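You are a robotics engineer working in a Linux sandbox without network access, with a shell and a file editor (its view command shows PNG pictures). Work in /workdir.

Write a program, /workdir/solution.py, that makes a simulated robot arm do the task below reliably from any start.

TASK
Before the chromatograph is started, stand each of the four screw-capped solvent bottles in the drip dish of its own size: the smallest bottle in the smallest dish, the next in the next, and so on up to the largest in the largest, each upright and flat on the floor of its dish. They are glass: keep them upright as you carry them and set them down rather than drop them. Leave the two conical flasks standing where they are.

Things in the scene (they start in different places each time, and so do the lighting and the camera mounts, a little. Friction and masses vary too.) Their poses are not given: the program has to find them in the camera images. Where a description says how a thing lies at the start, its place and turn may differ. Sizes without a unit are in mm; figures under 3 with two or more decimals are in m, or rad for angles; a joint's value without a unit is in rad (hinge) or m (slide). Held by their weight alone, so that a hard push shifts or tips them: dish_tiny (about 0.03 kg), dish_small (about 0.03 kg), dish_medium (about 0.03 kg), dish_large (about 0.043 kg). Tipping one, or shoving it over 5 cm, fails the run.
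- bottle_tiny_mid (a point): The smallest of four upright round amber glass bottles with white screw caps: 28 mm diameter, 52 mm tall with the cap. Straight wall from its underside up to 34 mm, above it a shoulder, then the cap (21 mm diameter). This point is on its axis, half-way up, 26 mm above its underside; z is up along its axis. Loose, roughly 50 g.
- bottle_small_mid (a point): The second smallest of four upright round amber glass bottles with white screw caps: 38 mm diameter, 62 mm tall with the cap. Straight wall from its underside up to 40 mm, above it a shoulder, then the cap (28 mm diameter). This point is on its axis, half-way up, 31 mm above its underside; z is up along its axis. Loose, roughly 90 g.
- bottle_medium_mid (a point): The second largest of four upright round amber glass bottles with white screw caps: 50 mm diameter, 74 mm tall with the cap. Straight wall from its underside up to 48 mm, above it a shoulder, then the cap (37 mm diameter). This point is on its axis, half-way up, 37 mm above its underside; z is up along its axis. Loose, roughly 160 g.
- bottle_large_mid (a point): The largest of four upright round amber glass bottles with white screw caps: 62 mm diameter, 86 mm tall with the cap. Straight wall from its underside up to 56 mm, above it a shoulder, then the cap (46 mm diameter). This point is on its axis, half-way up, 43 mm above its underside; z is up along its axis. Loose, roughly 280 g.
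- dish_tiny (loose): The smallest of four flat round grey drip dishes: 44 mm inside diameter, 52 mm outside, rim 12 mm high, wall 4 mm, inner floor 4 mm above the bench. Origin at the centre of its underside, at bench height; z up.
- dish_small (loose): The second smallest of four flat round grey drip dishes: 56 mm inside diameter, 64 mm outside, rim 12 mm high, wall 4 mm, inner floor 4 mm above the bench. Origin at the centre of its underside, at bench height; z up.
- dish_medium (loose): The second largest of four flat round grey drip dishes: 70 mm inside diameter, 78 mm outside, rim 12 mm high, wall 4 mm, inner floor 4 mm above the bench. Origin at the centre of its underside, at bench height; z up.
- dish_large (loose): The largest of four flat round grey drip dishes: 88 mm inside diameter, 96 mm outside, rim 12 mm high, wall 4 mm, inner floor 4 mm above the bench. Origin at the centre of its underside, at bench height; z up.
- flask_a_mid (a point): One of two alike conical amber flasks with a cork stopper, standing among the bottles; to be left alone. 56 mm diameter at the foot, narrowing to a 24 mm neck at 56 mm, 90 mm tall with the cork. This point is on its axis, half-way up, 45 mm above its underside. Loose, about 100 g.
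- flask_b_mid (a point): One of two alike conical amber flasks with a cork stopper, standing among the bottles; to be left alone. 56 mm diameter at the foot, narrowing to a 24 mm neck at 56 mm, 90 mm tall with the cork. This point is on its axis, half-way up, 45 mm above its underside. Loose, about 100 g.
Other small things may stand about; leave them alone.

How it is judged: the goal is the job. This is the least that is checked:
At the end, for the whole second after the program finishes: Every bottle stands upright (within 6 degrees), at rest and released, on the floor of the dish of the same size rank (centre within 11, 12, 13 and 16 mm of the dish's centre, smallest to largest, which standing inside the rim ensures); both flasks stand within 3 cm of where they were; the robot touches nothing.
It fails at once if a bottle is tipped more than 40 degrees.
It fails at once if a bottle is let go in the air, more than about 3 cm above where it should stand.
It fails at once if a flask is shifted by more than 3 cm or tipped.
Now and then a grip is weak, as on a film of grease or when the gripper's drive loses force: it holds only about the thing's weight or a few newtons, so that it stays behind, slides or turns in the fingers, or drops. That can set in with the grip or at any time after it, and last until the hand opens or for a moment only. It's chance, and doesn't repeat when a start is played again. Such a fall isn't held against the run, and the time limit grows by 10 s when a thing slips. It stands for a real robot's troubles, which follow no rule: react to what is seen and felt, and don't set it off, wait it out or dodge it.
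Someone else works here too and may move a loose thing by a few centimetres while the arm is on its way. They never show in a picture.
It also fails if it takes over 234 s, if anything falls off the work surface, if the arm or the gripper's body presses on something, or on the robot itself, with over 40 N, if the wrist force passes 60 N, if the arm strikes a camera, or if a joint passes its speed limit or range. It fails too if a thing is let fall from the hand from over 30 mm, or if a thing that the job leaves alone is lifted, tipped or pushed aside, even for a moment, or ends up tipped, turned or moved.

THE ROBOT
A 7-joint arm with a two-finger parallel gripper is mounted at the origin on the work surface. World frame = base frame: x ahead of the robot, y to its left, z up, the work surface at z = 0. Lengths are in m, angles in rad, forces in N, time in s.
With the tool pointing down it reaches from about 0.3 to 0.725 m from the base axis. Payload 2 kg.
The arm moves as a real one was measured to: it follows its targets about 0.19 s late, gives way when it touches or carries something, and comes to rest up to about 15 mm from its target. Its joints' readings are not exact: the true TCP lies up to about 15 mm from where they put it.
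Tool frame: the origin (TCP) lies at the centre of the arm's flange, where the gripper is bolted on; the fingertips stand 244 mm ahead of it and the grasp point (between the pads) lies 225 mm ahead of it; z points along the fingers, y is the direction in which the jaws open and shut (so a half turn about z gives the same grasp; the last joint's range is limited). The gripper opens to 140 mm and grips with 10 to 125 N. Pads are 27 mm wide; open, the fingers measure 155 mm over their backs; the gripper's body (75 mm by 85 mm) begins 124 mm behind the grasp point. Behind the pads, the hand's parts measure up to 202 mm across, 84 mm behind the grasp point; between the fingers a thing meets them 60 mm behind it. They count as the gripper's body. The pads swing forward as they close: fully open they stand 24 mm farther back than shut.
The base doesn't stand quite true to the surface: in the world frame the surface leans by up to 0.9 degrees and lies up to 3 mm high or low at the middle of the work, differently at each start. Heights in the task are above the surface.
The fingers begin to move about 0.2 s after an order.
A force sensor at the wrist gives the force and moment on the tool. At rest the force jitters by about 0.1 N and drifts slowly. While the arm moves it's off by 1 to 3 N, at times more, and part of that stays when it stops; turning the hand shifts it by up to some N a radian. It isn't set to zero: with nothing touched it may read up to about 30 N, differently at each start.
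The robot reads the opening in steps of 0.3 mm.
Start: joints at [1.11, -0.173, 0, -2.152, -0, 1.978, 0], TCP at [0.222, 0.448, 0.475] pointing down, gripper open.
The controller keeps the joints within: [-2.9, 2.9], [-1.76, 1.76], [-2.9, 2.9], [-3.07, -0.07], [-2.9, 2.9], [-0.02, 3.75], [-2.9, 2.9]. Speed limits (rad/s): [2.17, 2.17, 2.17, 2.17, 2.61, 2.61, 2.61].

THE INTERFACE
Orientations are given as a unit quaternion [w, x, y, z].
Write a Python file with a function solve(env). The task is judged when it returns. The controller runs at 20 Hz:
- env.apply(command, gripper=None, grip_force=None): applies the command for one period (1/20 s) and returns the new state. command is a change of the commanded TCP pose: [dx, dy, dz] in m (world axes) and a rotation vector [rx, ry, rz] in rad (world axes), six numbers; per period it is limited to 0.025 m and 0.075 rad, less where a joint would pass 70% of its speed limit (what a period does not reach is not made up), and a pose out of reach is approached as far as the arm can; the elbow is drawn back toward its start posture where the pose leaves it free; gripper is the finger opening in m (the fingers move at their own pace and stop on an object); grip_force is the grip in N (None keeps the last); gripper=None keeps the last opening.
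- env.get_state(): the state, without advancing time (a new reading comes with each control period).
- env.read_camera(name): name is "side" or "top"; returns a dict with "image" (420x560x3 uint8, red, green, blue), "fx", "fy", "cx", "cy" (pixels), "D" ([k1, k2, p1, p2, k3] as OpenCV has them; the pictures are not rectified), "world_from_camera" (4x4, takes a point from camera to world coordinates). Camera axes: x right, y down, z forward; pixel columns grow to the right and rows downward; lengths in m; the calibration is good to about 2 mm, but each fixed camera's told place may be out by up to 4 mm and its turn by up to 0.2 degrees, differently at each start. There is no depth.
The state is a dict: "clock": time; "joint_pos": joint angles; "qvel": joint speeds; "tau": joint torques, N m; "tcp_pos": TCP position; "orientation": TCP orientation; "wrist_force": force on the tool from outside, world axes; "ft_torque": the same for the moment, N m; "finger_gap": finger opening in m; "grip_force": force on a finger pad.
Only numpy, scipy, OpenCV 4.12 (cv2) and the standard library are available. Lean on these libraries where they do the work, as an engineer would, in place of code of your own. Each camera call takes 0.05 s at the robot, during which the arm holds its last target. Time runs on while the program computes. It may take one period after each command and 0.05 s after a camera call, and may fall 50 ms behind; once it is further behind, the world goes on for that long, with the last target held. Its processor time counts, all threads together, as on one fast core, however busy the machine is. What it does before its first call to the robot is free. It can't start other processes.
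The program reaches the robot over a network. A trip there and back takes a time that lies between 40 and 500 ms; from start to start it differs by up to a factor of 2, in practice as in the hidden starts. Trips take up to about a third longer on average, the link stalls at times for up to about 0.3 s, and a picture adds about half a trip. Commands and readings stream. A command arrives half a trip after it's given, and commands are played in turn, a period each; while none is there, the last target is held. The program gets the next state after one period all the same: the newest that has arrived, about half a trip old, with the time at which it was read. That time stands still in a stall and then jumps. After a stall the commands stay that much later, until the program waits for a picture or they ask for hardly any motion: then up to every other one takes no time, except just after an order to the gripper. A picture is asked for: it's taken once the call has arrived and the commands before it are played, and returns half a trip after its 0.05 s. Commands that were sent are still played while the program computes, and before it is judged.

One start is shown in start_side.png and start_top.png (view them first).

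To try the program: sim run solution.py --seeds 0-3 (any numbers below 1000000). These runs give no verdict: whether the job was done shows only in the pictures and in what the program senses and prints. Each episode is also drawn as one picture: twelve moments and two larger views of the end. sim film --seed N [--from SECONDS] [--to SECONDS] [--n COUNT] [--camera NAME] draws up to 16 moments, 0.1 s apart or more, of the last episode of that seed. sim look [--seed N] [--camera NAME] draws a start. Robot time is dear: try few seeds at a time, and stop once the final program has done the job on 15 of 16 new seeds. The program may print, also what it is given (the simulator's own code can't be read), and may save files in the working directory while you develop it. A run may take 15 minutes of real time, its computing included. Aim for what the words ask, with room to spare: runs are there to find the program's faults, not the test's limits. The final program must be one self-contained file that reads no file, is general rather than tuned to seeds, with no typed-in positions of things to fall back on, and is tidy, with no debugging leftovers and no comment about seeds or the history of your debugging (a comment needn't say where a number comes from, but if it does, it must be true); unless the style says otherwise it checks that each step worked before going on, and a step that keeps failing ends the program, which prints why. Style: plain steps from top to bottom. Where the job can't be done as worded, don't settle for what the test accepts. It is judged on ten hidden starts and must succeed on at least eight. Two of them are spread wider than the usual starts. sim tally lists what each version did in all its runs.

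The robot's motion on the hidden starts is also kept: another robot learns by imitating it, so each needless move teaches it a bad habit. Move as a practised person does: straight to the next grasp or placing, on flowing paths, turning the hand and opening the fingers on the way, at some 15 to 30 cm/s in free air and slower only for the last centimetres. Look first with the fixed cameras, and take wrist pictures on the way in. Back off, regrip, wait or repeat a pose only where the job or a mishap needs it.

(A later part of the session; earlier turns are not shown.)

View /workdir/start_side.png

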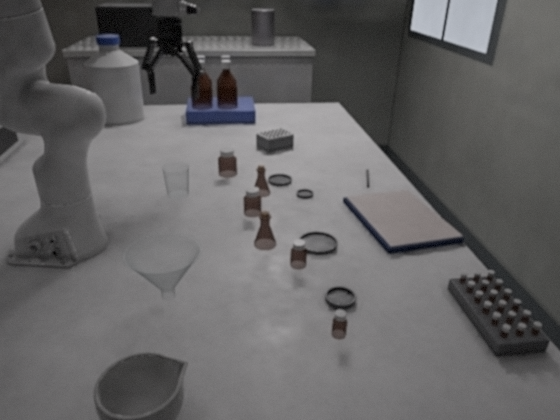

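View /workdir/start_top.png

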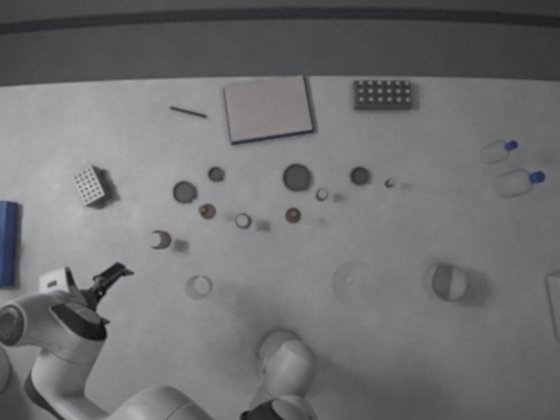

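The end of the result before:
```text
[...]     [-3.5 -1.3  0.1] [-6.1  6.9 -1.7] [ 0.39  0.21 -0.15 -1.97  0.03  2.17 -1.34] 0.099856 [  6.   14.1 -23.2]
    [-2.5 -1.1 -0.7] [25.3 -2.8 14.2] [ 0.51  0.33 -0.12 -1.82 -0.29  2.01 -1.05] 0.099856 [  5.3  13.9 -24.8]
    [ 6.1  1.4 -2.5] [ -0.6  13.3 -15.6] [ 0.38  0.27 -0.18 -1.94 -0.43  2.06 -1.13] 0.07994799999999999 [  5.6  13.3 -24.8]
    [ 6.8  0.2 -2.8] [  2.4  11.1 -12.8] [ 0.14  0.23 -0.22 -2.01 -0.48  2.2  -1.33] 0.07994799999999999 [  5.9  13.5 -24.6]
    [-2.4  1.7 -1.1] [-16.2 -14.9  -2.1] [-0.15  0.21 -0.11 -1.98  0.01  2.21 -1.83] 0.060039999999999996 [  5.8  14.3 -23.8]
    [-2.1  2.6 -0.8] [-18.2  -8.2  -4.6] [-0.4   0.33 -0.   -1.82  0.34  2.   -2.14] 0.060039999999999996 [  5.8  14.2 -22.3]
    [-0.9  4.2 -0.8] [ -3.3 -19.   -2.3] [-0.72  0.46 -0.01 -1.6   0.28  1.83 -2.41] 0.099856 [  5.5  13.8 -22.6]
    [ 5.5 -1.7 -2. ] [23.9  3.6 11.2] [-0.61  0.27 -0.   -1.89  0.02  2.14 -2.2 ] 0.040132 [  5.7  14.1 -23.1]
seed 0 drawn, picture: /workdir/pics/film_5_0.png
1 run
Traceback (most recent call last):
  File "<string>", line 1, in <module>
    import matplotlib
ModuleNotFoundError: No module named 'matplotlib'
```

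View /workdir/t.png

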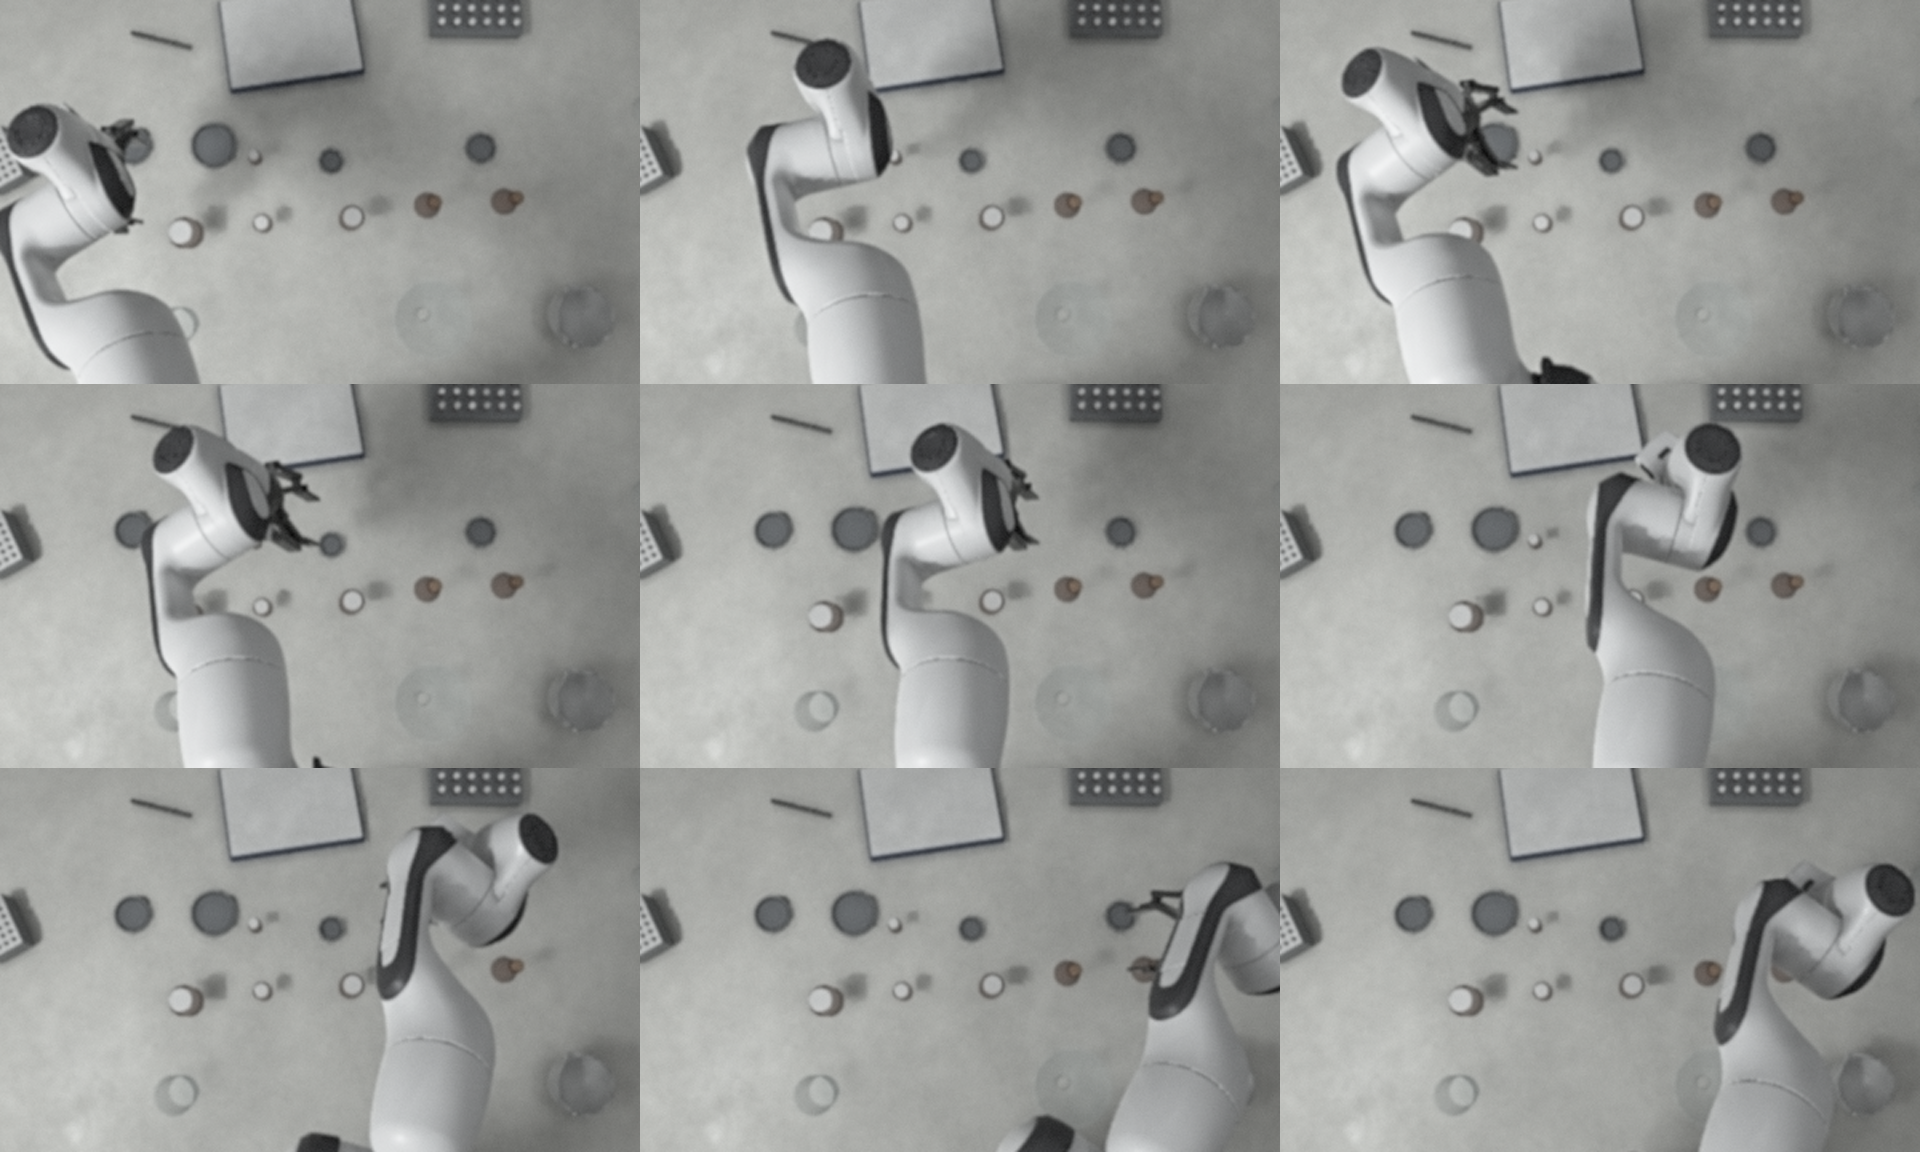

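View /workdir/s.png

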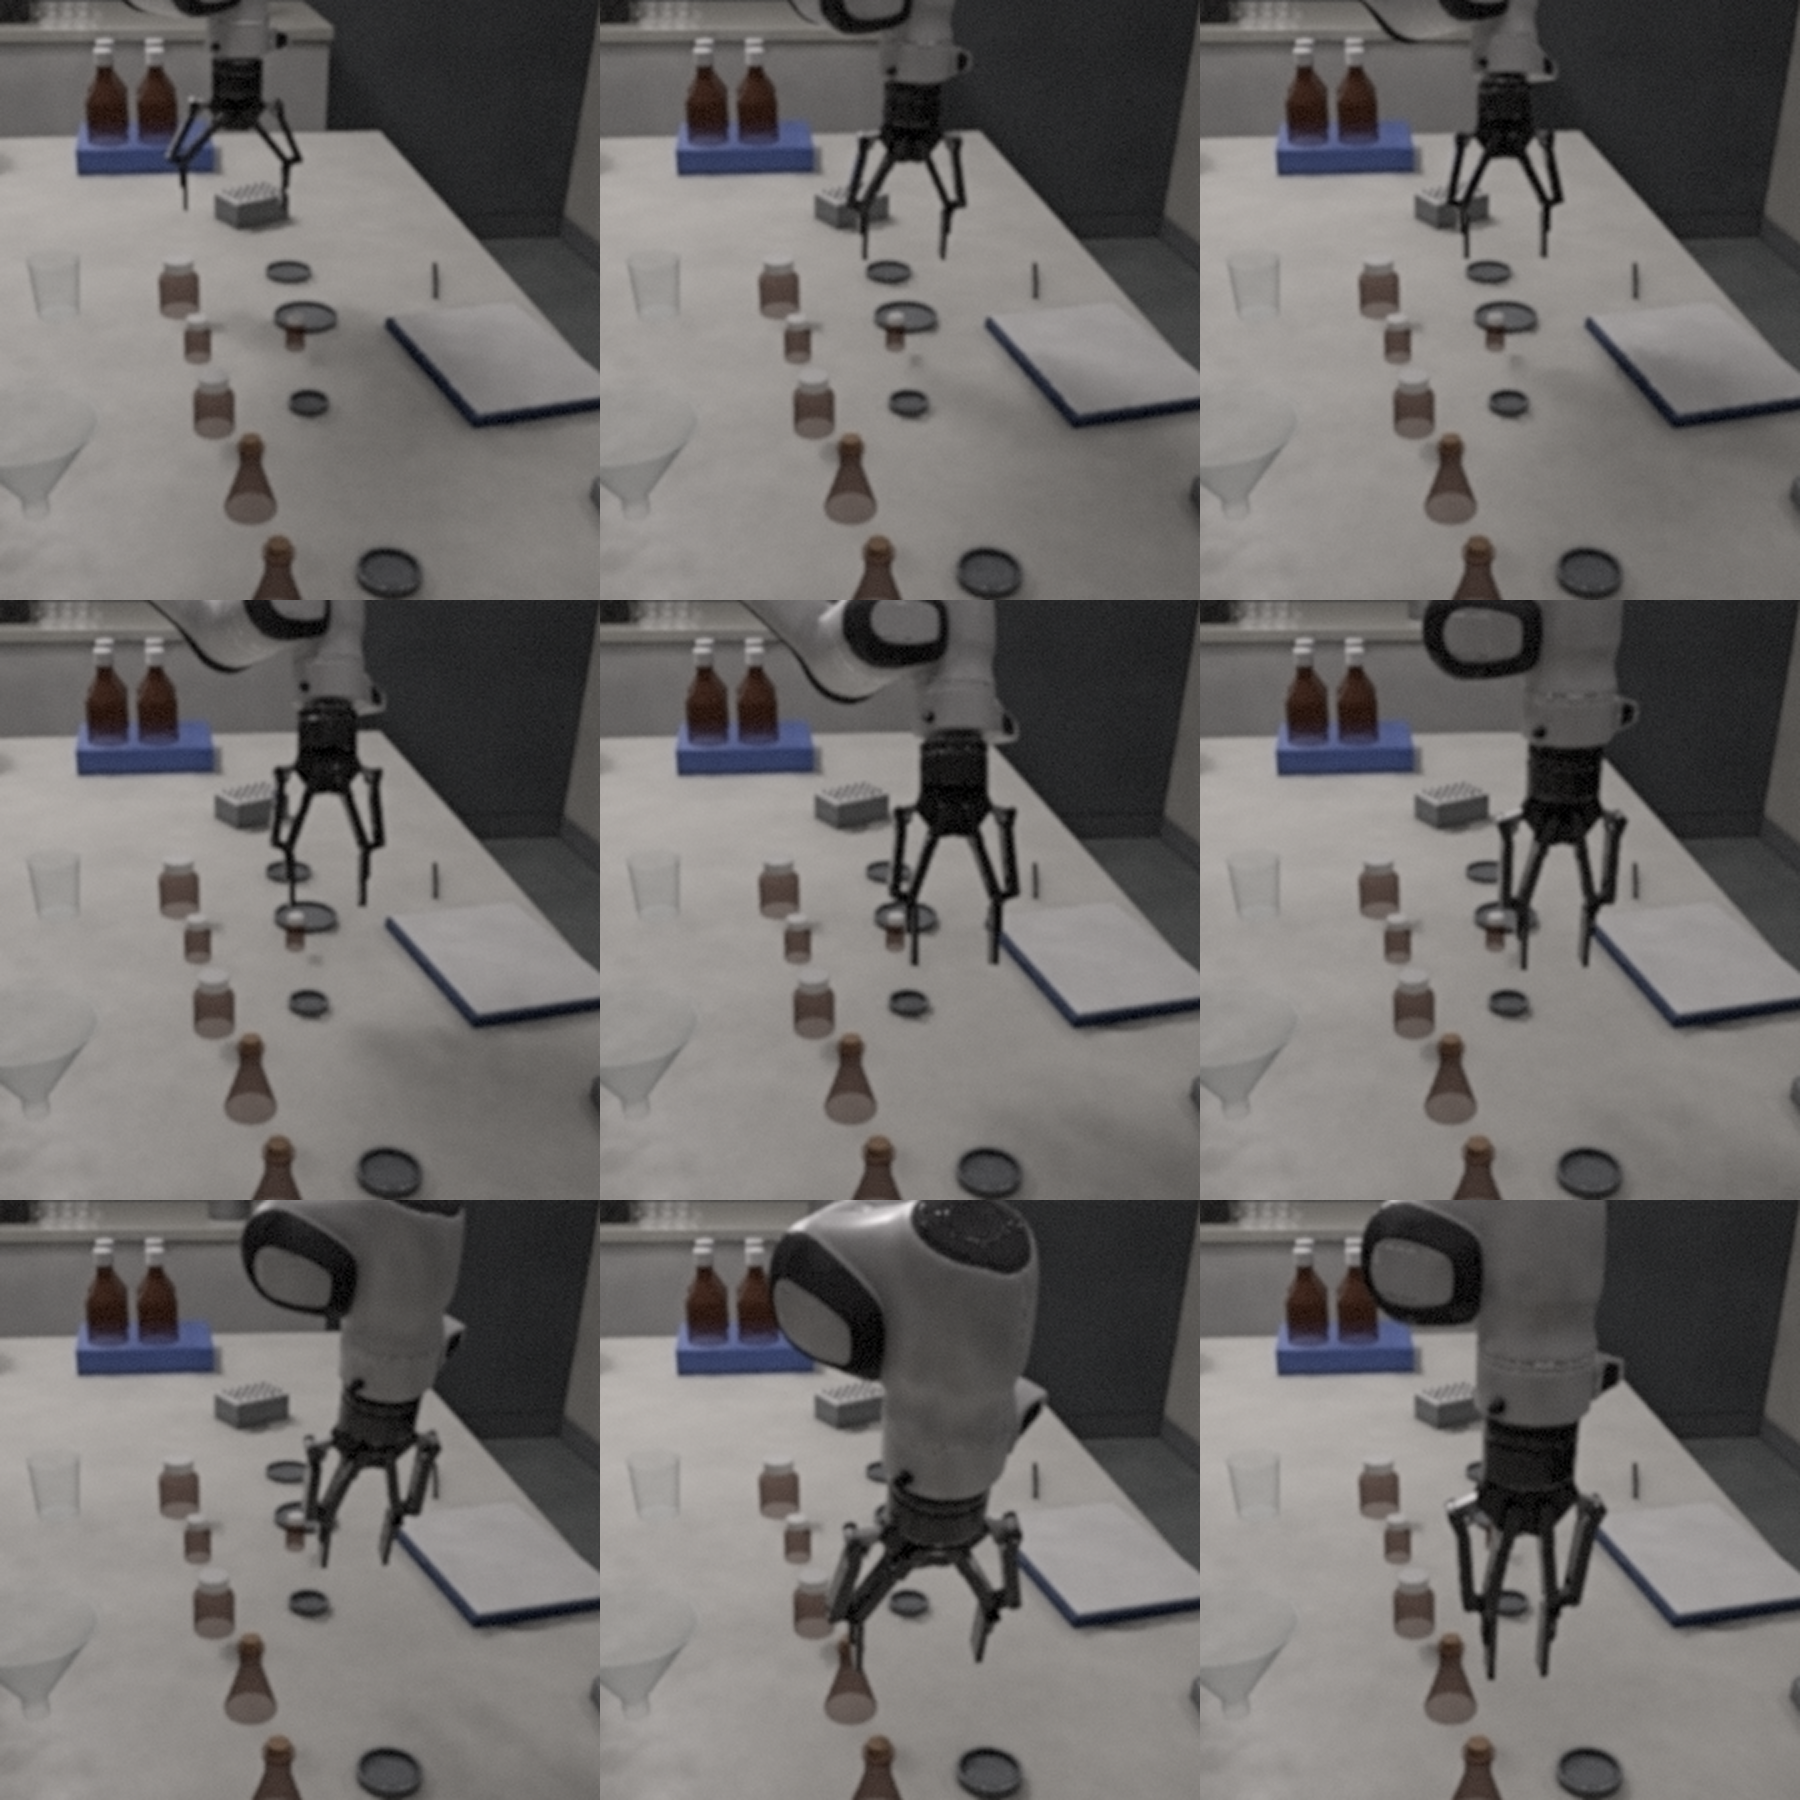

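```bash
cd /workdir; cat > kin.py <<'E'
import numpy as np
from scipy.spatial.transform import Rotation as Ro
DH=[(0,.333,0),(0,0,-1),(0,.316,1),(.0825,0,1),(-.0825,.384,-1),(0,0,1),(.088,.107,1)]
def frames(q):
    T=np.eye(4);o=[]
    for (a,d,al),t in zip(DH,q):
        ca,sa=(1,0) if al==0 else (0,al); c,s=np.cos(t),np.sin(t)
        T=T@np.array([[c,-s,0,a],[s*ca,c*ca,-sa,-d*sa],[s*sa,c*sa,ca,d*ca],[0,0,0,1]]);o.append(T)
    return np.array(o)
def jac(q):
    F=frames(q);z=F[:,:3,2];return np.vstack([np.cross(z,F[-1,:3,3]-F[:,:3,3]).T,z.T])
E
cat > a1.py <<'E'
import pickle;from kin import *
np.set_printoptions(linewidth=200,suppress=True,precision=1)
log,shots=pickle.load(open('data/e1.pkl','rb'))
s=log[50][0];F=frames(s['joint_pos'])[-1];print(1e3*(F[:3,3]-s['tcp_pos']),1e3*(Ro.from_matrix(F[:3,:3]).inv()*Ro.from_quat(s['orientation'],scalar_first=True)).as_rotvec())
q0=np.array([1.11,-.173,0,-2.152,0,1.978,0]);q=q0.copy()
for i,(s,p,Q) in enumerate(log[:240]):
    q=s['joint_pos'].copy()
    for _ in range(5):
        F=frames(q)[-1];e=np.r_[p-F[:3,3],(Ro.from_quat(Q)*Ro.from_matrix(F[:3,:3]).inv()).as_rotvec()];J=jac(q);q+=np.linalg.pinv(J)@e
    n=np.linalg.svd(J)[2][-1];n*=np.sign(n[0])
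    if i%2==0:print(i,'%.3f'%s['clock'],1e3*s['joint_pos'],1e3*(q-s['joint_pos']),'%.3f'%(n@(q0-q)),s['wrist_force'],'%.1f'%(1e3*s['finger_gap']))
E
python3 a1.py
```

View /workdir/pics/film_5_0.png

```text
[ 0. -0. -0.] [ 0.  0. -0.]
0 1.425 [ 1110.   -174.1    -0.2 -2150.9    -0.   1978.6     0. ] [-0.6  0.3 -1.  -0.4 -0.2  0.7 -2.9] -0.000 [  7.3  14.1 -23.4] 140.0
2 1.533 [ 1110.   -174.1    -0.2 -2150.9     0.   1978.6    -0. ] [ -5.3   3.1  -9.   -3.6  -1.6   6.7 -25. ] -0.000 [  7.2  13.9 -23.3] 140.0
4 1.642 [ 1110.   -174.1    -0.2 -2150.9     0.   1978.6     0. ] [-14.1   9.2 -24.   -8.8  -4.2  18.  -66.3] -0.000 [  7.4  13.7 -23.3] 140.0
6 1.733 [ 1110.   -174.1    -0.2 -2150.9     0.   1978.6     0. ] [ -26.4   19.4  -44.9  -14.2   -7.5   33.5 -124.1] -0.001 [  7.2  13.9 -23.5] 140.0
8 1.842 [ 1110.   -174.1    -0.2 -2150.9     0.   1978.6    -0. ] [ -41.3   34.6  -70.6  -17.7  -10.7   52.2 -195.4] -0.004 [  7.2  13.9 -23.4] 140.0
10 1.942 [ 1110.   -174.1    -0.2 -2150.9    -0.   1978.6     0. ] [ -58.1   55.6 -100.2  -17.6  -13.    73.2 -277.5] -0.009 [  7.4  14.  -23.5] 140.0
12 2.025 [ 1110.   -174.1    -0.3 -2150.9     0.   1978.6    -0. ] [ -75.8   82.8 -132.3  -12.3  -13.4   95.2 -367.7] -0.018 [  7.2  14.1 -23.4] 140.0
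14 2.142 [ 1109.9  -174.1    -2.3 -2150.9    -0.   1978.6    -1.1] [ -93.   116.1 -164.8   -0.9  -10.7  117.  -462. ] -0.034 [  6.5  14.7 -23.5] 140.0
16 2.233 [ 1108.   -173.3    -8.4 -2151.      0.   1978.6   -15. ] [-107.9  154.  -193.3   16.7   -4.1  137.4 -546.3] -0.057 [  5.8  15.1 -23. ] 140.0
18 2.333 [ 1100.8  -169.8   -21.4 -2151.9    -0.   1979.4   -49.9] [-118.7  193.  -211.8   41.     6.7  154.6 -609.2] -0.086 [  6.4  15.9 -23. ] 140.0
20 2.442 [ 1086.8  -161.4   -42.  -2155.7     0.   1990.2  -106.5] [-125.   229.2 -217.1   72.6   21.   158.8 -646.6] -0.117 [  6.3  15.6 -24.3] 140.0
22 2.542 [ 1069.2  -148.3   -65.4 -2160.     -0.1  2008.2  -174.7] [-129.2  260.1 -213.1  107.2   37.3  152.  -664.7] -0.149 [  4.2  14.1 -22.8] 140.0
24 2.642 [ 1048.   -129.5   -91.5 -2162.4    -0.6  2030.   -255. ] [-131.   281.9 -199.1  140.    53.4  138.  -659.4] -0.177 [  6.6  14.2 -23.6] 140.0
26 2.725 [ 1027.9  -109.9  -113.9 -2162.4    -0.7  2050.5  -328.4] [-131.9  296.6 -183.5  167.3   66.8  122.4 -646.2] -0.201 [  7.7  15.6 -25.3] 140.0
28 2.842 [  997.    -78.6  -144.1 -2162.3    -0.7  2082.7  -437.1] [-122.7  290.2 -150.9  188.2   75.    92.8 -579.1] -0.209 [  6.4  13.8 -23.2] 140.0
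30 2.942 [  968.5   -47.6  -167.2 -2157.1    -0.7  2108.2  -531.9] [-110.8  272.4 -121.   194.8   77.8   68.5 -505.3] -0.206 [  7.9  15.1 -23.9] 140.0
32 3.017 [  946.1   -21.1  -182.  -2147.     -0.7  2124.1  -601.9] [ -98.4  247.1  -97.   186.3   75.9   52.9 -436.5] -0.193 [  5.3  10.9 -21.7] 140.0
34 3.142 [  907.5    27.7  -200.7 -2119.8    -0.4  2144.7  -712.5] [ -77.2  197.2  -60.   158.9   70.4   32.6 -322.4] -0.164 [  6.4  13.8 -23.3] 140.0
36 3.233 [  879.     65.4  -209.3 -2094.4     4.3  2155.7  -787.3] [ -61.8  158.8  -37.5  133.5   61.9   21.8 -245. ] -0.143 [  7.3  12.9 -24.2] 140.0
38 3.317 [  853.6    99.3  -213.4 -2069.6    11.2  2163.   -848.9] [ -47.8  124.2  -21.4  108.6   51.6   14.7 -181.1] -0.124 [  7.7  11.5 -23.8] 140.0
40 3.442 [  819.    145.8  -214.4 -2033.     21.4  2169.6  -924.8] [ -27.8   77.    -4.9   72.    37.1    8.3 -102.3] -0.100 [  6.1  13.7 -22.7] 140.0
42 3.542 [  798.4   176.   -214.4 -2007.8    27.5  2171.7  -968.2] [-14.4  46.4   2.8  46.8  29.    6.2 -57.5] -0.089 [  7.1  13.4 -25.5] 140.0
44 3.642 [  785.3   197.   -213.9 -1989.4    30.6  2171.9  -993.5] [ -5.7  25.2   6.8  28.4  24.6   6.1 -31.3] -0.082 [  6.   13.1 -25.2] 140.0
46 3.733 [  777.6   207.2  -209.7 -1979.9    31.   2171.9 -1002.3] [ -2.7  14.9   7.6  18.8  22.9   6.1 -21.6] -0.074 [  6.4  13.7 -24.1] 140.0
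48 3.842 [  771.6   210.9  -201.7 -1975.2    31.   2171.9 -1003.8] [ -3.1  10.9   6.3  14.1  21.1   6.2 -18.9] -0.064 [  6.1  13.9 -23.5] 140.0
50 3.933 [  767.5   210.9  -194.7 -1973.7    31.   2171.9 -1003.8] [ -4.1  10.6   4.8  12.6  19.6   6.2 -17.9] -0.055 [  5.1  14.4 -24. ] 140.0
52 5.700 [  722.1   210.9  -147.  -1971.6    31.   2171.9 -1003.8] [ -3.1   8.3   1.3   9.4   7.5   6.9 -12.3] 0.014 [  5.3  14.2 -23.5] 140.0
54 5.808 [  722.    210.9  -147.  -1971.6    31.   2171.9 -1003.8] [-14.9   3.4  -6.2   2.3   8.7   8.9 -32.3] 0.016 [  5.6  14.3 -23.6] 140.0
56 5.908 [  722.    210.9  -147.  -1971.6    31.   2171.9 -1003.8] [-35.9  -3.5 -19.7  -7.9  10.8  11.8 -68.1] 0.020 [  5.5  14.2 -23.6] 140.0
58 5.992 [  722.    210.9  -147.  -1971.6    31.   2171.9 -1003.8] [ -63.7   -9.5  -37.3  -17.    13.9   14.3 -115.3] 0.023 [  5.6  14.3 -23.7] 140.0
60 6.100 [  722.    210.9  -147.  -1971.6    31.   2171.9 -1003.8] [ -95.6  -12.1  -57.2  -21.6   18.1   15.5 -169.2] 0.024 [  5.6  14.2 -23.4] 140.0
62 6.200 [  722.1   210.9  -147.  -1971.6    31.   2171.9 -1003.8] [-128.5  -10.1  -77.5  -19.9   23.5   14.8 -225.1] 0.021 [  5.6  14.1 -23.5] 140.0
64 6.308 [  721.5   210.9  -146.8 -1971.6    31.   2171.9 -1003.8] [-159.3   -4.   -96.3  -12.7   29.6   12.6 -277.8] 0.014 [  5.   14.2 -23.6] 140.0
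66 6.400 [  717.7   210.9  -146.3 -1971.6    31.   2171.9 -1005.6] [-183.2    4.2 -110.4   -2.4   35.3    9.4 -319.9] 0.007 [  5.1  14.8 -24.1] 134.0
68 6.508 [  703.1   210.9  -146.3 -1971.6    31.   2171.9 -1020.1] [-192.    11.2 -115.2    6.9   38.5    6.6 -334.7] 0.008 [  2.9  14.8 -24.2] 107.1
70 6.608 [  675.9   210.9  -148.3 -1971.6    31.   2171.9 -1049.4] [-180.7   13.7 -107.4   10.7   37.7    5.5 -314.8] 0.020 [  4.3  15.2 -23.7] 99.9
72 6.675 [  653.2   210.9  -154.  -1971.6    31.   2171.9 -1077.2] [-163.5   13.4  -95.9   10.7   36.     5.6 -285.9] 0.029 [  5.7  14.8 -22.9] 99.9
74 6.800 [  603.7   210.9  -171.  -1971.6    31.   2171.9 -1141.4] [-123.1   12.9  -69.2   10.7   33.3    5.7 -219.9] 0.044 [  5.3  13.6 -24.2] 99.9
76 6.908 [  557.6   210.9  -186.8 -1971.6    31.   2171.9 -1201.4] [ -85.3   12.4  -44.6   10.7   30.9    5.8 -158.2] 0.058 [  4.8  14.6 -22.1] 99.9
78 6.992 [  523.4   210.9  -197.  -1971.6    31.   2171.9 -1244.9] [ -58.1   12.1  -27.1   10.7   28.9    5.9 -113.4] 0.069 [  6.9  12.8 -22.8] 99.9
80 7.100 [  484.3   210.9  -205.3 -1971.6    31.2  2171.9 -1292.3] [-28.5  11.6  -8.6  10.6  25.9   6.  -64.1] 0.085 [  6.7  13.3 -22.4] 99.9
82 7.200 [  456.6   210.9  -207.2 -1971.6    32.1  2171.9 -1322.5] [ -9.7  11.2   2.7  10.6  22.4   6.1 -32.2] 0.100 [  5.8  12.7 -23.4] 99.9
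84 7.308 [  442.4   210.9  -207.2 -1971.6    32.4  2171.9 -1337.1] [ -0.7  10.9   8.1  10.6  20.6   6.2 -16.5] 0.108 [  6.4  12.6 -23.6] 99.9
86 7.383 [  440.2   210.9  -205.7 -1971.6    32.4  2171.9 -1339. ] [  0.1  10.9   8.2  10.6  20.2   6.2 -14.4] 0.111 [  6.   13.  -23.4] 99.9
88 7.492 [  439.2   210.9  -199.7 -1971.6    32.4  2171.9 -1339. ] [ -2.3  10.7   5.7  10.6  19.3   6.2 -13.8] 0.116 [  5.8  14.3 -23. ] 99.9
90 7.608 [  436.4   210.9  -191.7 -1971.6    32.4  2171.9 -1339. ] [ -4.5  10.5   3.   10.6  17.8   6.2 -12.8] 0.124 [  5.8  14.5 -23.9] 99.9
92 9.367 [  393.8   210.9  -148.3 -1971.6    32.4  2171.9 -1339. ] [  5.4  12.3   0.9  15.8 -10.5   1.   11.1] 0.186 [  6.   14.  -23.4] 99.9
94 9.450 [  393.8   210.9  -148.3 -1971.6    32.4  2171.9 -1339. ] [ 23.3  21.7  -0.2  30.5 -54.5 -15.4  52.8] 0.180 [  5.9  14.1 -23.4] 99.9
96 9.575 [  393.8   210.9  -148.3 -1971.6    32.4  2171.9 -1339. ] [  48.    37.1   -1.2   53.3 -113.9  -41.9  108.8] 0.172 [  5.9  14.  -23.4] 99.9
98 9.658 [  393.8   210.9  -148.3 -1971.6    32.4  2171.9 -1339. ] [  75.3   57.8   -1.3   81.9 -177.9  -76.8  168.6] 0.165 [  5.8  13.9 -23.3] 99.9
100 9.758 [  393.8   210.9  -148.3 -1971.6    32.4  2171.9 -1339. ] [ 101.7   81.6   -0.5  113.  -237.4 -115.7  223.6] 0.160 [  5.8  13.9 -23.2] 99.9
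102 9.867 [  393.7   210.9  -148.3 -1971.6    32.4  2171.9 -1339. ] [ 124.1  104.8    0.7  142.1 -285.8 -152.6  267.5] 0.158 [  5.8  13.9 -23.5] 99.9
104 9.967 [  393.4   210.9  -147.3 -1971.5    32.4  2171.9 -1339. ] [ 139.2  122.6    1.5  163.5 -318.3 -180.2  296.5] 0.159 [  5.2  13.6 -23.8] 99.9
106 10.067 [  393.4   211.6  -143.  -1969.8    22.2  2171.9 -1334.3] [ 141.7  128.8    1.3  170.2 -321.2 -191.2  303.1] 0.164 [  5.7  13.9 -23.7] 99.9
108 10.175 [  396.4   216.3  -133.4 -1962.9   -18.4  2170.  -1302.1] [ 129.8  123.7    1.6  163.5 -284.  -190.1  273.2] 0.180 [  6.   13.8 -23.4] 99.9
110 10.275 [  411.1   226.6  -127.1 -1947.9   -72.9  2151.3 -1253.1] [ 110.3  113.3    0.7  148.6 -231.5 -171.8  225.4] 0.189 [  5.1  12.5 -23.5] 99.9
112 10.375 [  435.4   242.7  -123.3 -1925.1  -132.5  2119.6 -1196. ] [  85.    97.2   -2.   125.9 -172.2 -140.1  168.6] 0.190 [  5.6  13.3 -24.1] 99.9
114 10.450 [  456.4   257.7  -121.8 -1904.9  -175.3  2092.3 -1154. ] [  64.7   82.2   -4.3  105.6 -129.1 -112.8  126.3] 0.189 [  5.3  15.  -24.5] 99.9
116 10.558 [  485.3   281.7  -121.3 -1875.   -227.8  2054.9 -1102.2] [ 37.6  58.3  -6.8  75.8 -76.  -75.2  74.1] 0.186 [  5.8  14.3 -23.9] 99.9
118 10.667 [  505.8   303.8  -121.3 -1849.9  -263.   2028.2 -1067. ] [ 17.9  36.2  -7.7  50.6 -40.5 -48.4  38.8] 0.184 [  6.3  14.  -23.4] 99.9
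120 10.775 [  514.4   318.9  -121.3 -1834.3  -279.1  2016.9 -1051.2] [  9.1  21.1  -7.5  35.  -24.4 -37.2  22.9] 0.185 [  4.9  14.1 -24.2] 99.9
122 10.875 [  515.    325.6  -121.6 -1827.2  -284.7  2013.6 -1047.6] [  7.8  14.3  -6.3  27.9 -19.1 -34.   19.6] 0.186 [  5.5  13.6 -24.4] 99.9
124 10.958 [  514.9   327.4  -122.2 -1824.5  -286.7  2011.9 -1047.1] [  7.7  12.5  -5.6  25.2 -17.1 -32.2  19. ] 0.186 [  6.1  13.9 -24.8] 99.9
126 11.075 [  515.    327.5  -122.3 -1822.7  -287.8  2010.2 -1046.8] [  7.4  12.4  -5.2  23.5 -16.1 -30.6  18.8] 0.187 [  5.5  13.9 -24.8] 99.9
128 12.833 [  514.9   327.5  -122.3 -1821.7  -289.5  2009.1 -1045.9] [  3.    6.6  -8.8  12.6 -19.5 -25.2  13.4] 0.189 [  5.5  13.8 -24.6] 99.9
130 12.917 [  514.9   327.5  -122.2 -1821.7  -289.5  2009.1 -1045.9] [ -8.   -7.8 -19.6 -12.3 -32.8 -13.7   1. ] 0.194 [  5.4  13.8 -24.8] 99.9
132 13.033 [  514.9   327.5  -122.3 -1821.7  -289.5  2009.1 -1045.9] [-23.7 -26.6 -35.3 -45.1 -52.2   2.4 -16.5] 0.200 [  5.5  13.8 -24.7] 99.9
134 13.133 [  515.    327.5  -122.3 -1821.7  -289.5  2009.1 -1045.9] [-42.2 -45.6 -53.8 -79.3 -75.2  21.  -36.7] 0.206 [  5.4  13.9 -24.5] 99.9
136 13.217 [  514.9   327.5  -122.3 -1821.7  -289.5  2009.1 -1045.9] [ -61.3  -62.   -72.8 -109.8  -99.1   39.9  -56.9] 0.212 [  5.5  13.8 -24.7] 99.9
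138 13.308 [  515.    327.5  -122.3 -1821.7  -289.5  2009.1 -1045.9] [ -78.4  -74.2  -89.7 -133.6 -120.3   56.6  -74.5] 0.216 [  5.6  13.8 -24.7] 99.9
140 13.425 [  514.2   327.5  -122.3 -1821.7  -291.1  2008.8 -1045.9] [ -90.6  -81.5 -101.3 -148.8 -134.2   68.9  -87. ] 0.220 [  5.4  14.8 -24.2] 99.9
142 13.525 [  510.3   327.5  -123.7 -1821.7  -297.5  2008.2 -1045.9] [ -93.4  -84.2 -102.3 -154.1 -134.2   74.   -91.3] 0.224 [  4.6  15.8 -24.8] 82.2
144 13.633 [  500.7   327.5  -132.1 -1825.2  -312.5  2008.1 -1046. ] [ -86.2  -84.2  -91.3 -150.6 -119.8   73.7  -90.8] 0.228 [  4.7  15.3 -25.2] 79.9
146 13.725 [  486.7   325.7  -144.5 -1835.4  -330.4  2008.1 -1052.3] [ -74.4  -82.5  -76.7 -140.4 -102.5   73.5  -84.1] 0.231 [  4.3  15.6 -24.8] 79.9
148 13.825 [  465.9   318.7  -161.1 -1854.1  -352.4  2009.2 -1068.9] [ -56.2  -75.6  -57.3 -121.6  -81.3   72.2  -67.1] 0.235 [  3.9  13.4 -25.3] 79.9
150 13.933 [  440.1   306.   -179.7 -1880.2  -376.7  2021.5 -1091.3] [-33.6 -63.2 -35.2 -95.4 -57.9  59.6 -44. ] 0.241 [  4.4  12.2 -24.6] 79.9
152 14.033 [  417.    293.1  -194.  -1904.3  -396.6  2036.8 -1110.7] [-14.3 -50.4 -17.  -71.2 -39.   44.  -24. ] 0.247 [  4.8  13.1 -24.1] 79.9
154 14.133 [  398.7   281.7  -202.2 -1923.8  -410.9  2049.  -1124.5] [ -0.4 -39.2  -4.  -51.7 -25.9  31.4  -9.3] 0.254 [  5.6  12.3 -24.8] 79.9
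156 14.233 [  388.6   273.6  -203.4 -1935.8  -417.9  2054.7 -1130.3] [  5.6 -31.3   1.7 -39.6 -20.   25.3  -2.8] 0.261 [  5.3  12.5 -24.8] 79.9
158 14.317 [  387.8   269.7  -203.  -1940.7  -420.3  2055.9 -1130.7] [  5.5 -27.4   2.1 -34.7 -17.9  24.   -2.3] 0.262 [  5.3  13.5 -24.4] 79.9
160 14.433 [  387.8   267.3  -199.8 -1943.   -421.6  2056.  -1130.7] [  3.8 -25.1   0.8 -32.3 -17.1  23.7  -2. ] 0.265 [  5.7  13.5 -25.3] 79.9
162 14.533 [  387.7   266.9  -197.5 -1943.3  -422.4  2056.  -1130.7] [  2.6 -24.8  -0.2 -32.  -16.6  23.6  -1.7] 0.267 [  6.   13.7 -24.3] 79.9
164 16.283 [  377.8   266.7  -184.3 -1943.6  -427.4  2056.  -1130.7] [ -5.3 -28.7  -6.  -37.6 -17.2  29.1  -7.8] 0.287 [  5.5  13.5 -25. ] 79.9
166 16.392 [  377.8   266.7  -184.3 -1943.6  -427.4  2056.  -1130.7] [-22.7 -37.3 -18.3 -52.6 -23.3  46.3 -29.7] 0.290 [  5.7  13.4 -24.7] 79.9
168 16.483 [  377.8   266.7  -184.3 -1943.6  -427.4  2056.  -1130.7] [-47.7 -47.1 -35.9 -70.4 -31.3  70.  -61.5] 0.293 [  5.8  13.2 -24.8] 79.9
170 16.575 [  377.8   266.7  -184.4 -1943.6  -427.4  2056.  -1130.7] [-77.  -54.7 -56.2 -86.  -39.2  96.7 -99.4] 0.296 [  5.7  13.5 -24.8] 79.9
172 16.692 [  377.8   266.7  -184.3 -1943.6  -427.4  2056.  -1130.7] [-106.7  -58.6  -76.4  -96.6  -45.3  122.8 -139. ] 0.297 [  5.6  13.6 -24.9] 79.9
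174 16.758 [  377.8   266.7  -184.4 -1943.6  -427.4  2056.  -1130.7] [-133.1  -58.8  -94.  -101.8  -48.9  145.1 -175. ] 0.296 [  5.7  13.6 -24.7] 79.9
176 16.883 [  377.4   266.7  -184.3 -1943.6  -427.7  2056.  -1130.7] [-151.7  -57.1 -106.2 -103.1  -49.9  160.6 -201.2] 0.294 [  6.2  13.7 -24.6] 79.9
178 16.975 [  373.5   265.7  -184.3 -1945.4  -430.6  2057.5 -1130.8] [-157.   -55.2 -108.7 -101.3  -47.8  164.8 -210.9] 0.296 [  5.1  14.6 -24.7] 79.9
180 17.083 [  356.8   261.7  -185.2 -1953.6  -438.1  2068.3 -1140. ] [-147.1  -51.6 -100.7  -93.   -42.1  153.3 -200.5] 0.307 [  5.8  14.7 -23. ] 79.9
182 17.192 [  328.6   255.   -195.2 -1967.7  -447.3  2090.2 -1166. ] [-124.7  -45.2  -84.6  -78.7  -34.4  130.9 -173.5] 0.316 [  6.2  14.4 -24.9] 79.9
184 17.283 [  297.9   248.6  -210.2 -1981.3  -455.   2114.6 -1198.9] [ -97.7  -39.   -65.7  -65.1  -27.7  106.2 -139.9] 0.322 [  5.3  14.7 -24.6] 79.9
186 17.383 [  260.4   242.5  -228.1 -1994.6  -462.1  2142.6 -1240.1] [-64.7 -33.2 -43.1 -51.7 -21.8  77.7 -98. ] 0.330 [  5.8  12.4 -26.3] 79.9
188 17.492 [  221.1   238.1  -244.2 -2005.1  -467.5  2169.7 -1282.8] [-31.3 -29.  -20.9 -41.1 -17.9  50.2 -54.4] 0.339 [  6.5  13.1 -26.2] 79.9
190 17.567 [  198.3   236.3  -251.1 -2009.7  -469.9  2183.8 -1306.5] [-13.1 -27.5  -9.  -36.4 -16.7  35.6 -29.9] 0.347 [  5.3  14.9 -26.9] 79.9
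192 17.692 [  173.9   234.7  -253.6 -2013.6  -472.1  2195.6 -1328.4] [  3.5 -26.3   1.5 -32.3 -16.5  23.1  -6.7] 0.359 [  4.8  12.5 -24.8] 79.9
194 17.758 [  170.7   234.2  -253.6 -2014.4  -472.7  2197.1 -1331.4] [  5.5 -25.9   2.8 -31.4 -16.2  21.5  -3.4] 0.361 [  5.2  13.  -24.6] 79.9
196 17.892 [  170.7   233.8  -249.1 -2015.   -473.6  2197.1 -1331.6] [  3.3 -25.5   0.7 -30.8 -15.9  21.3  -2.9] 0.365 [  6.1  14.8 -24.9] 79.9
198 17.975 [  170.7   233.8  -245.3 -2015.   -474.1  2197.1 -1331.6] [  1.4 -25.6  -1.1 -30.8 -15.9  21.1  -2.6] 0.368 [  5.5  14.3 -24.2] 79.9
200 19.750 [  144.    232.4  -215.7 -2015.   -481.5  2197.1 -1331.6] [ -7.4 -27.7  -1.2 -29.6   4.2  22.8 -17.7] 0.413 [  5.9  13.4 -24.7] 79.9
202 19.842 [  144.    232.4  -215.7 -2015.   -481.5  2197.1 -1331.6] [-29.6 -32.8   1.7 -27.3  57.7  31.9 -70.7] 0.416 [  6.1  13.7 -24.6] 79.9
204 19.950 [  144.    232.3  -215.7 -2015.   -481.5  2197.1 -1331.6] [ -61.7  -37.3    6.4  -21.5  136.8   39.7 -148.5] 0.419 [  5.9  13.5 -24.5] 79.9
206 20.058 [  144.    232.3  -215.7 -2015.   -481.5  2197.1 -1331.6] [ -99.7  -38.3   12.6  -10.7  231.6   40.4 -240.6] 0.421 [  6.2  13.4 -24.5] 79.9
208 20.125 [  144.    232.3  -215.7 -2015.   -481.5  2197.1 -1331.6] [-139.4  -34.6   19.3    5.   329.9   31.5 -335.2] 0.421 [  5.8  13.5 -24.5] 79.9
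210 20.258 [  144.    232.3  -215.6 -2015.   -481.5  2197.1 -1331.6] [-176.2  -27.    25.7   23.7  418.6   14.7 -420. ] 0.417 [  6.1  13.7 -24.5] 79.9
212 20.342 [  142.4   232.1  -214.5 -2015.   -481.5  2197.1 -1331.6] [-205.1  -18.    30.8   41.2  486.3   -4.1 -484.1] 0.414 [  6.1  13.6 -24.7] 79.9
214 20.458 [  131.5   229.9  -209.6 -2015.   -472.5  2199.9 -1344. ] [-215.3   -9.8   33.2   52.3  514.1  -19.7 -506.7] 0.417 [  5.9  14.3 -25. ] 61.3
216 20.550 [  114.4   226.2  -205.8 -2015.   -438.7  2206.7 -1378.3] [-201.7   -5.2   30.9   53.9  485.2  -28.4 -477.1] 0.419 [  5.9  14.2 -25. ] 60.0
218 20.650 [   85.6   219.9  -201.2 -2015.   -372.2  2215.4 -1443.7] [-172.2    1.    25.5   53.9  418.9  -37.1 -411.8] 0.417 [  6.5  14.  -25. ] 60.0
220 20.758 [   44.3   212.4  -195.  -2013.   -279.4  2219.2 -1536.3] [-130.7    8.6   19.1   51.9  326.2  -41.  -319.3] 0.417 [  4.7  14.1 -25.5] 60.0
222 20.833 [   12.4   209.3  -189.9 -2008.1  -210.8  2219.2 -1605.4] [-100.5   11.6   15.9   47.   257.   -40.9 -249.8] 0.420 [  5.2  13.7 -23.3] 60.0
224 20.950 [  -36.6   208.8  -180.9 -1997.6  -111.2  2219.2 -1706. ] [ -57.1   11.9   12.8   36.5  155.8  -40.9 -148.1] 0.429 [  5.1  12.9 -23.5] 60.0
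226 21.058 [  -75.1   208.8  -171.4 -1990.2   -40.8  2217.4 -1777.6] [-25.8  11.6  10.9  29.   83.4 -39.  -75.1] 0.441 [  5.5  12.4 -23.6] 60.0
228 21.150 [  -97.7   208.8  -163.5 -1985.6    -6.6  2212.3 -1813.2] [-10.   11.4  10.   24.4  47.2 -33.8 -38.2] 0.452 [  5.9  13.2 -23.2] 60.0
230 21.250 [ -110.4   208.8  -155.1 -1983.4     8.   2209.8 -1827.5] [ -3.9  11.2   8.7  22.3  30.8 -31.3 -22.6] 0.463 [  6.2  13.3 -23. ] 60.0
232 21.358 [ -115.2   208.8  -146.6 -1983.2    12.1  2209.4 -1829.1] [ -4.6  11.    6.1  22.1  25.1 -30.8 -20. ] 0.472 [  5.5  14.2 -22.6] 60.0
234 21.425 [ -116.6   208.8  -142.2 -1983.2    12.7  2209.3 -1829.1] [ -5.9  10.9   4.4  22.1  23.8 -30.7 -19.5] 0.477 [  6.2  14.8 -23.6] 60.0
236 23.200 [ -148.5   208.8  -107.  -1983.2    12.7  2209.3 -1829.1] [ -6.9  10.9   2.1  23.4  19.7 -32.2 -18. ] 0.526 [  5.7  14.3 -23.6] 60.0
238 23.292 [ -148.4   208.8  -107.  -1983.2    12.7  2209.3 -1829.1] [-20.6  17.3   3.2  34.1  52.8 -44.8 -49. ] 0.520 [  5.9  14.4 -23.7] 60.0
```

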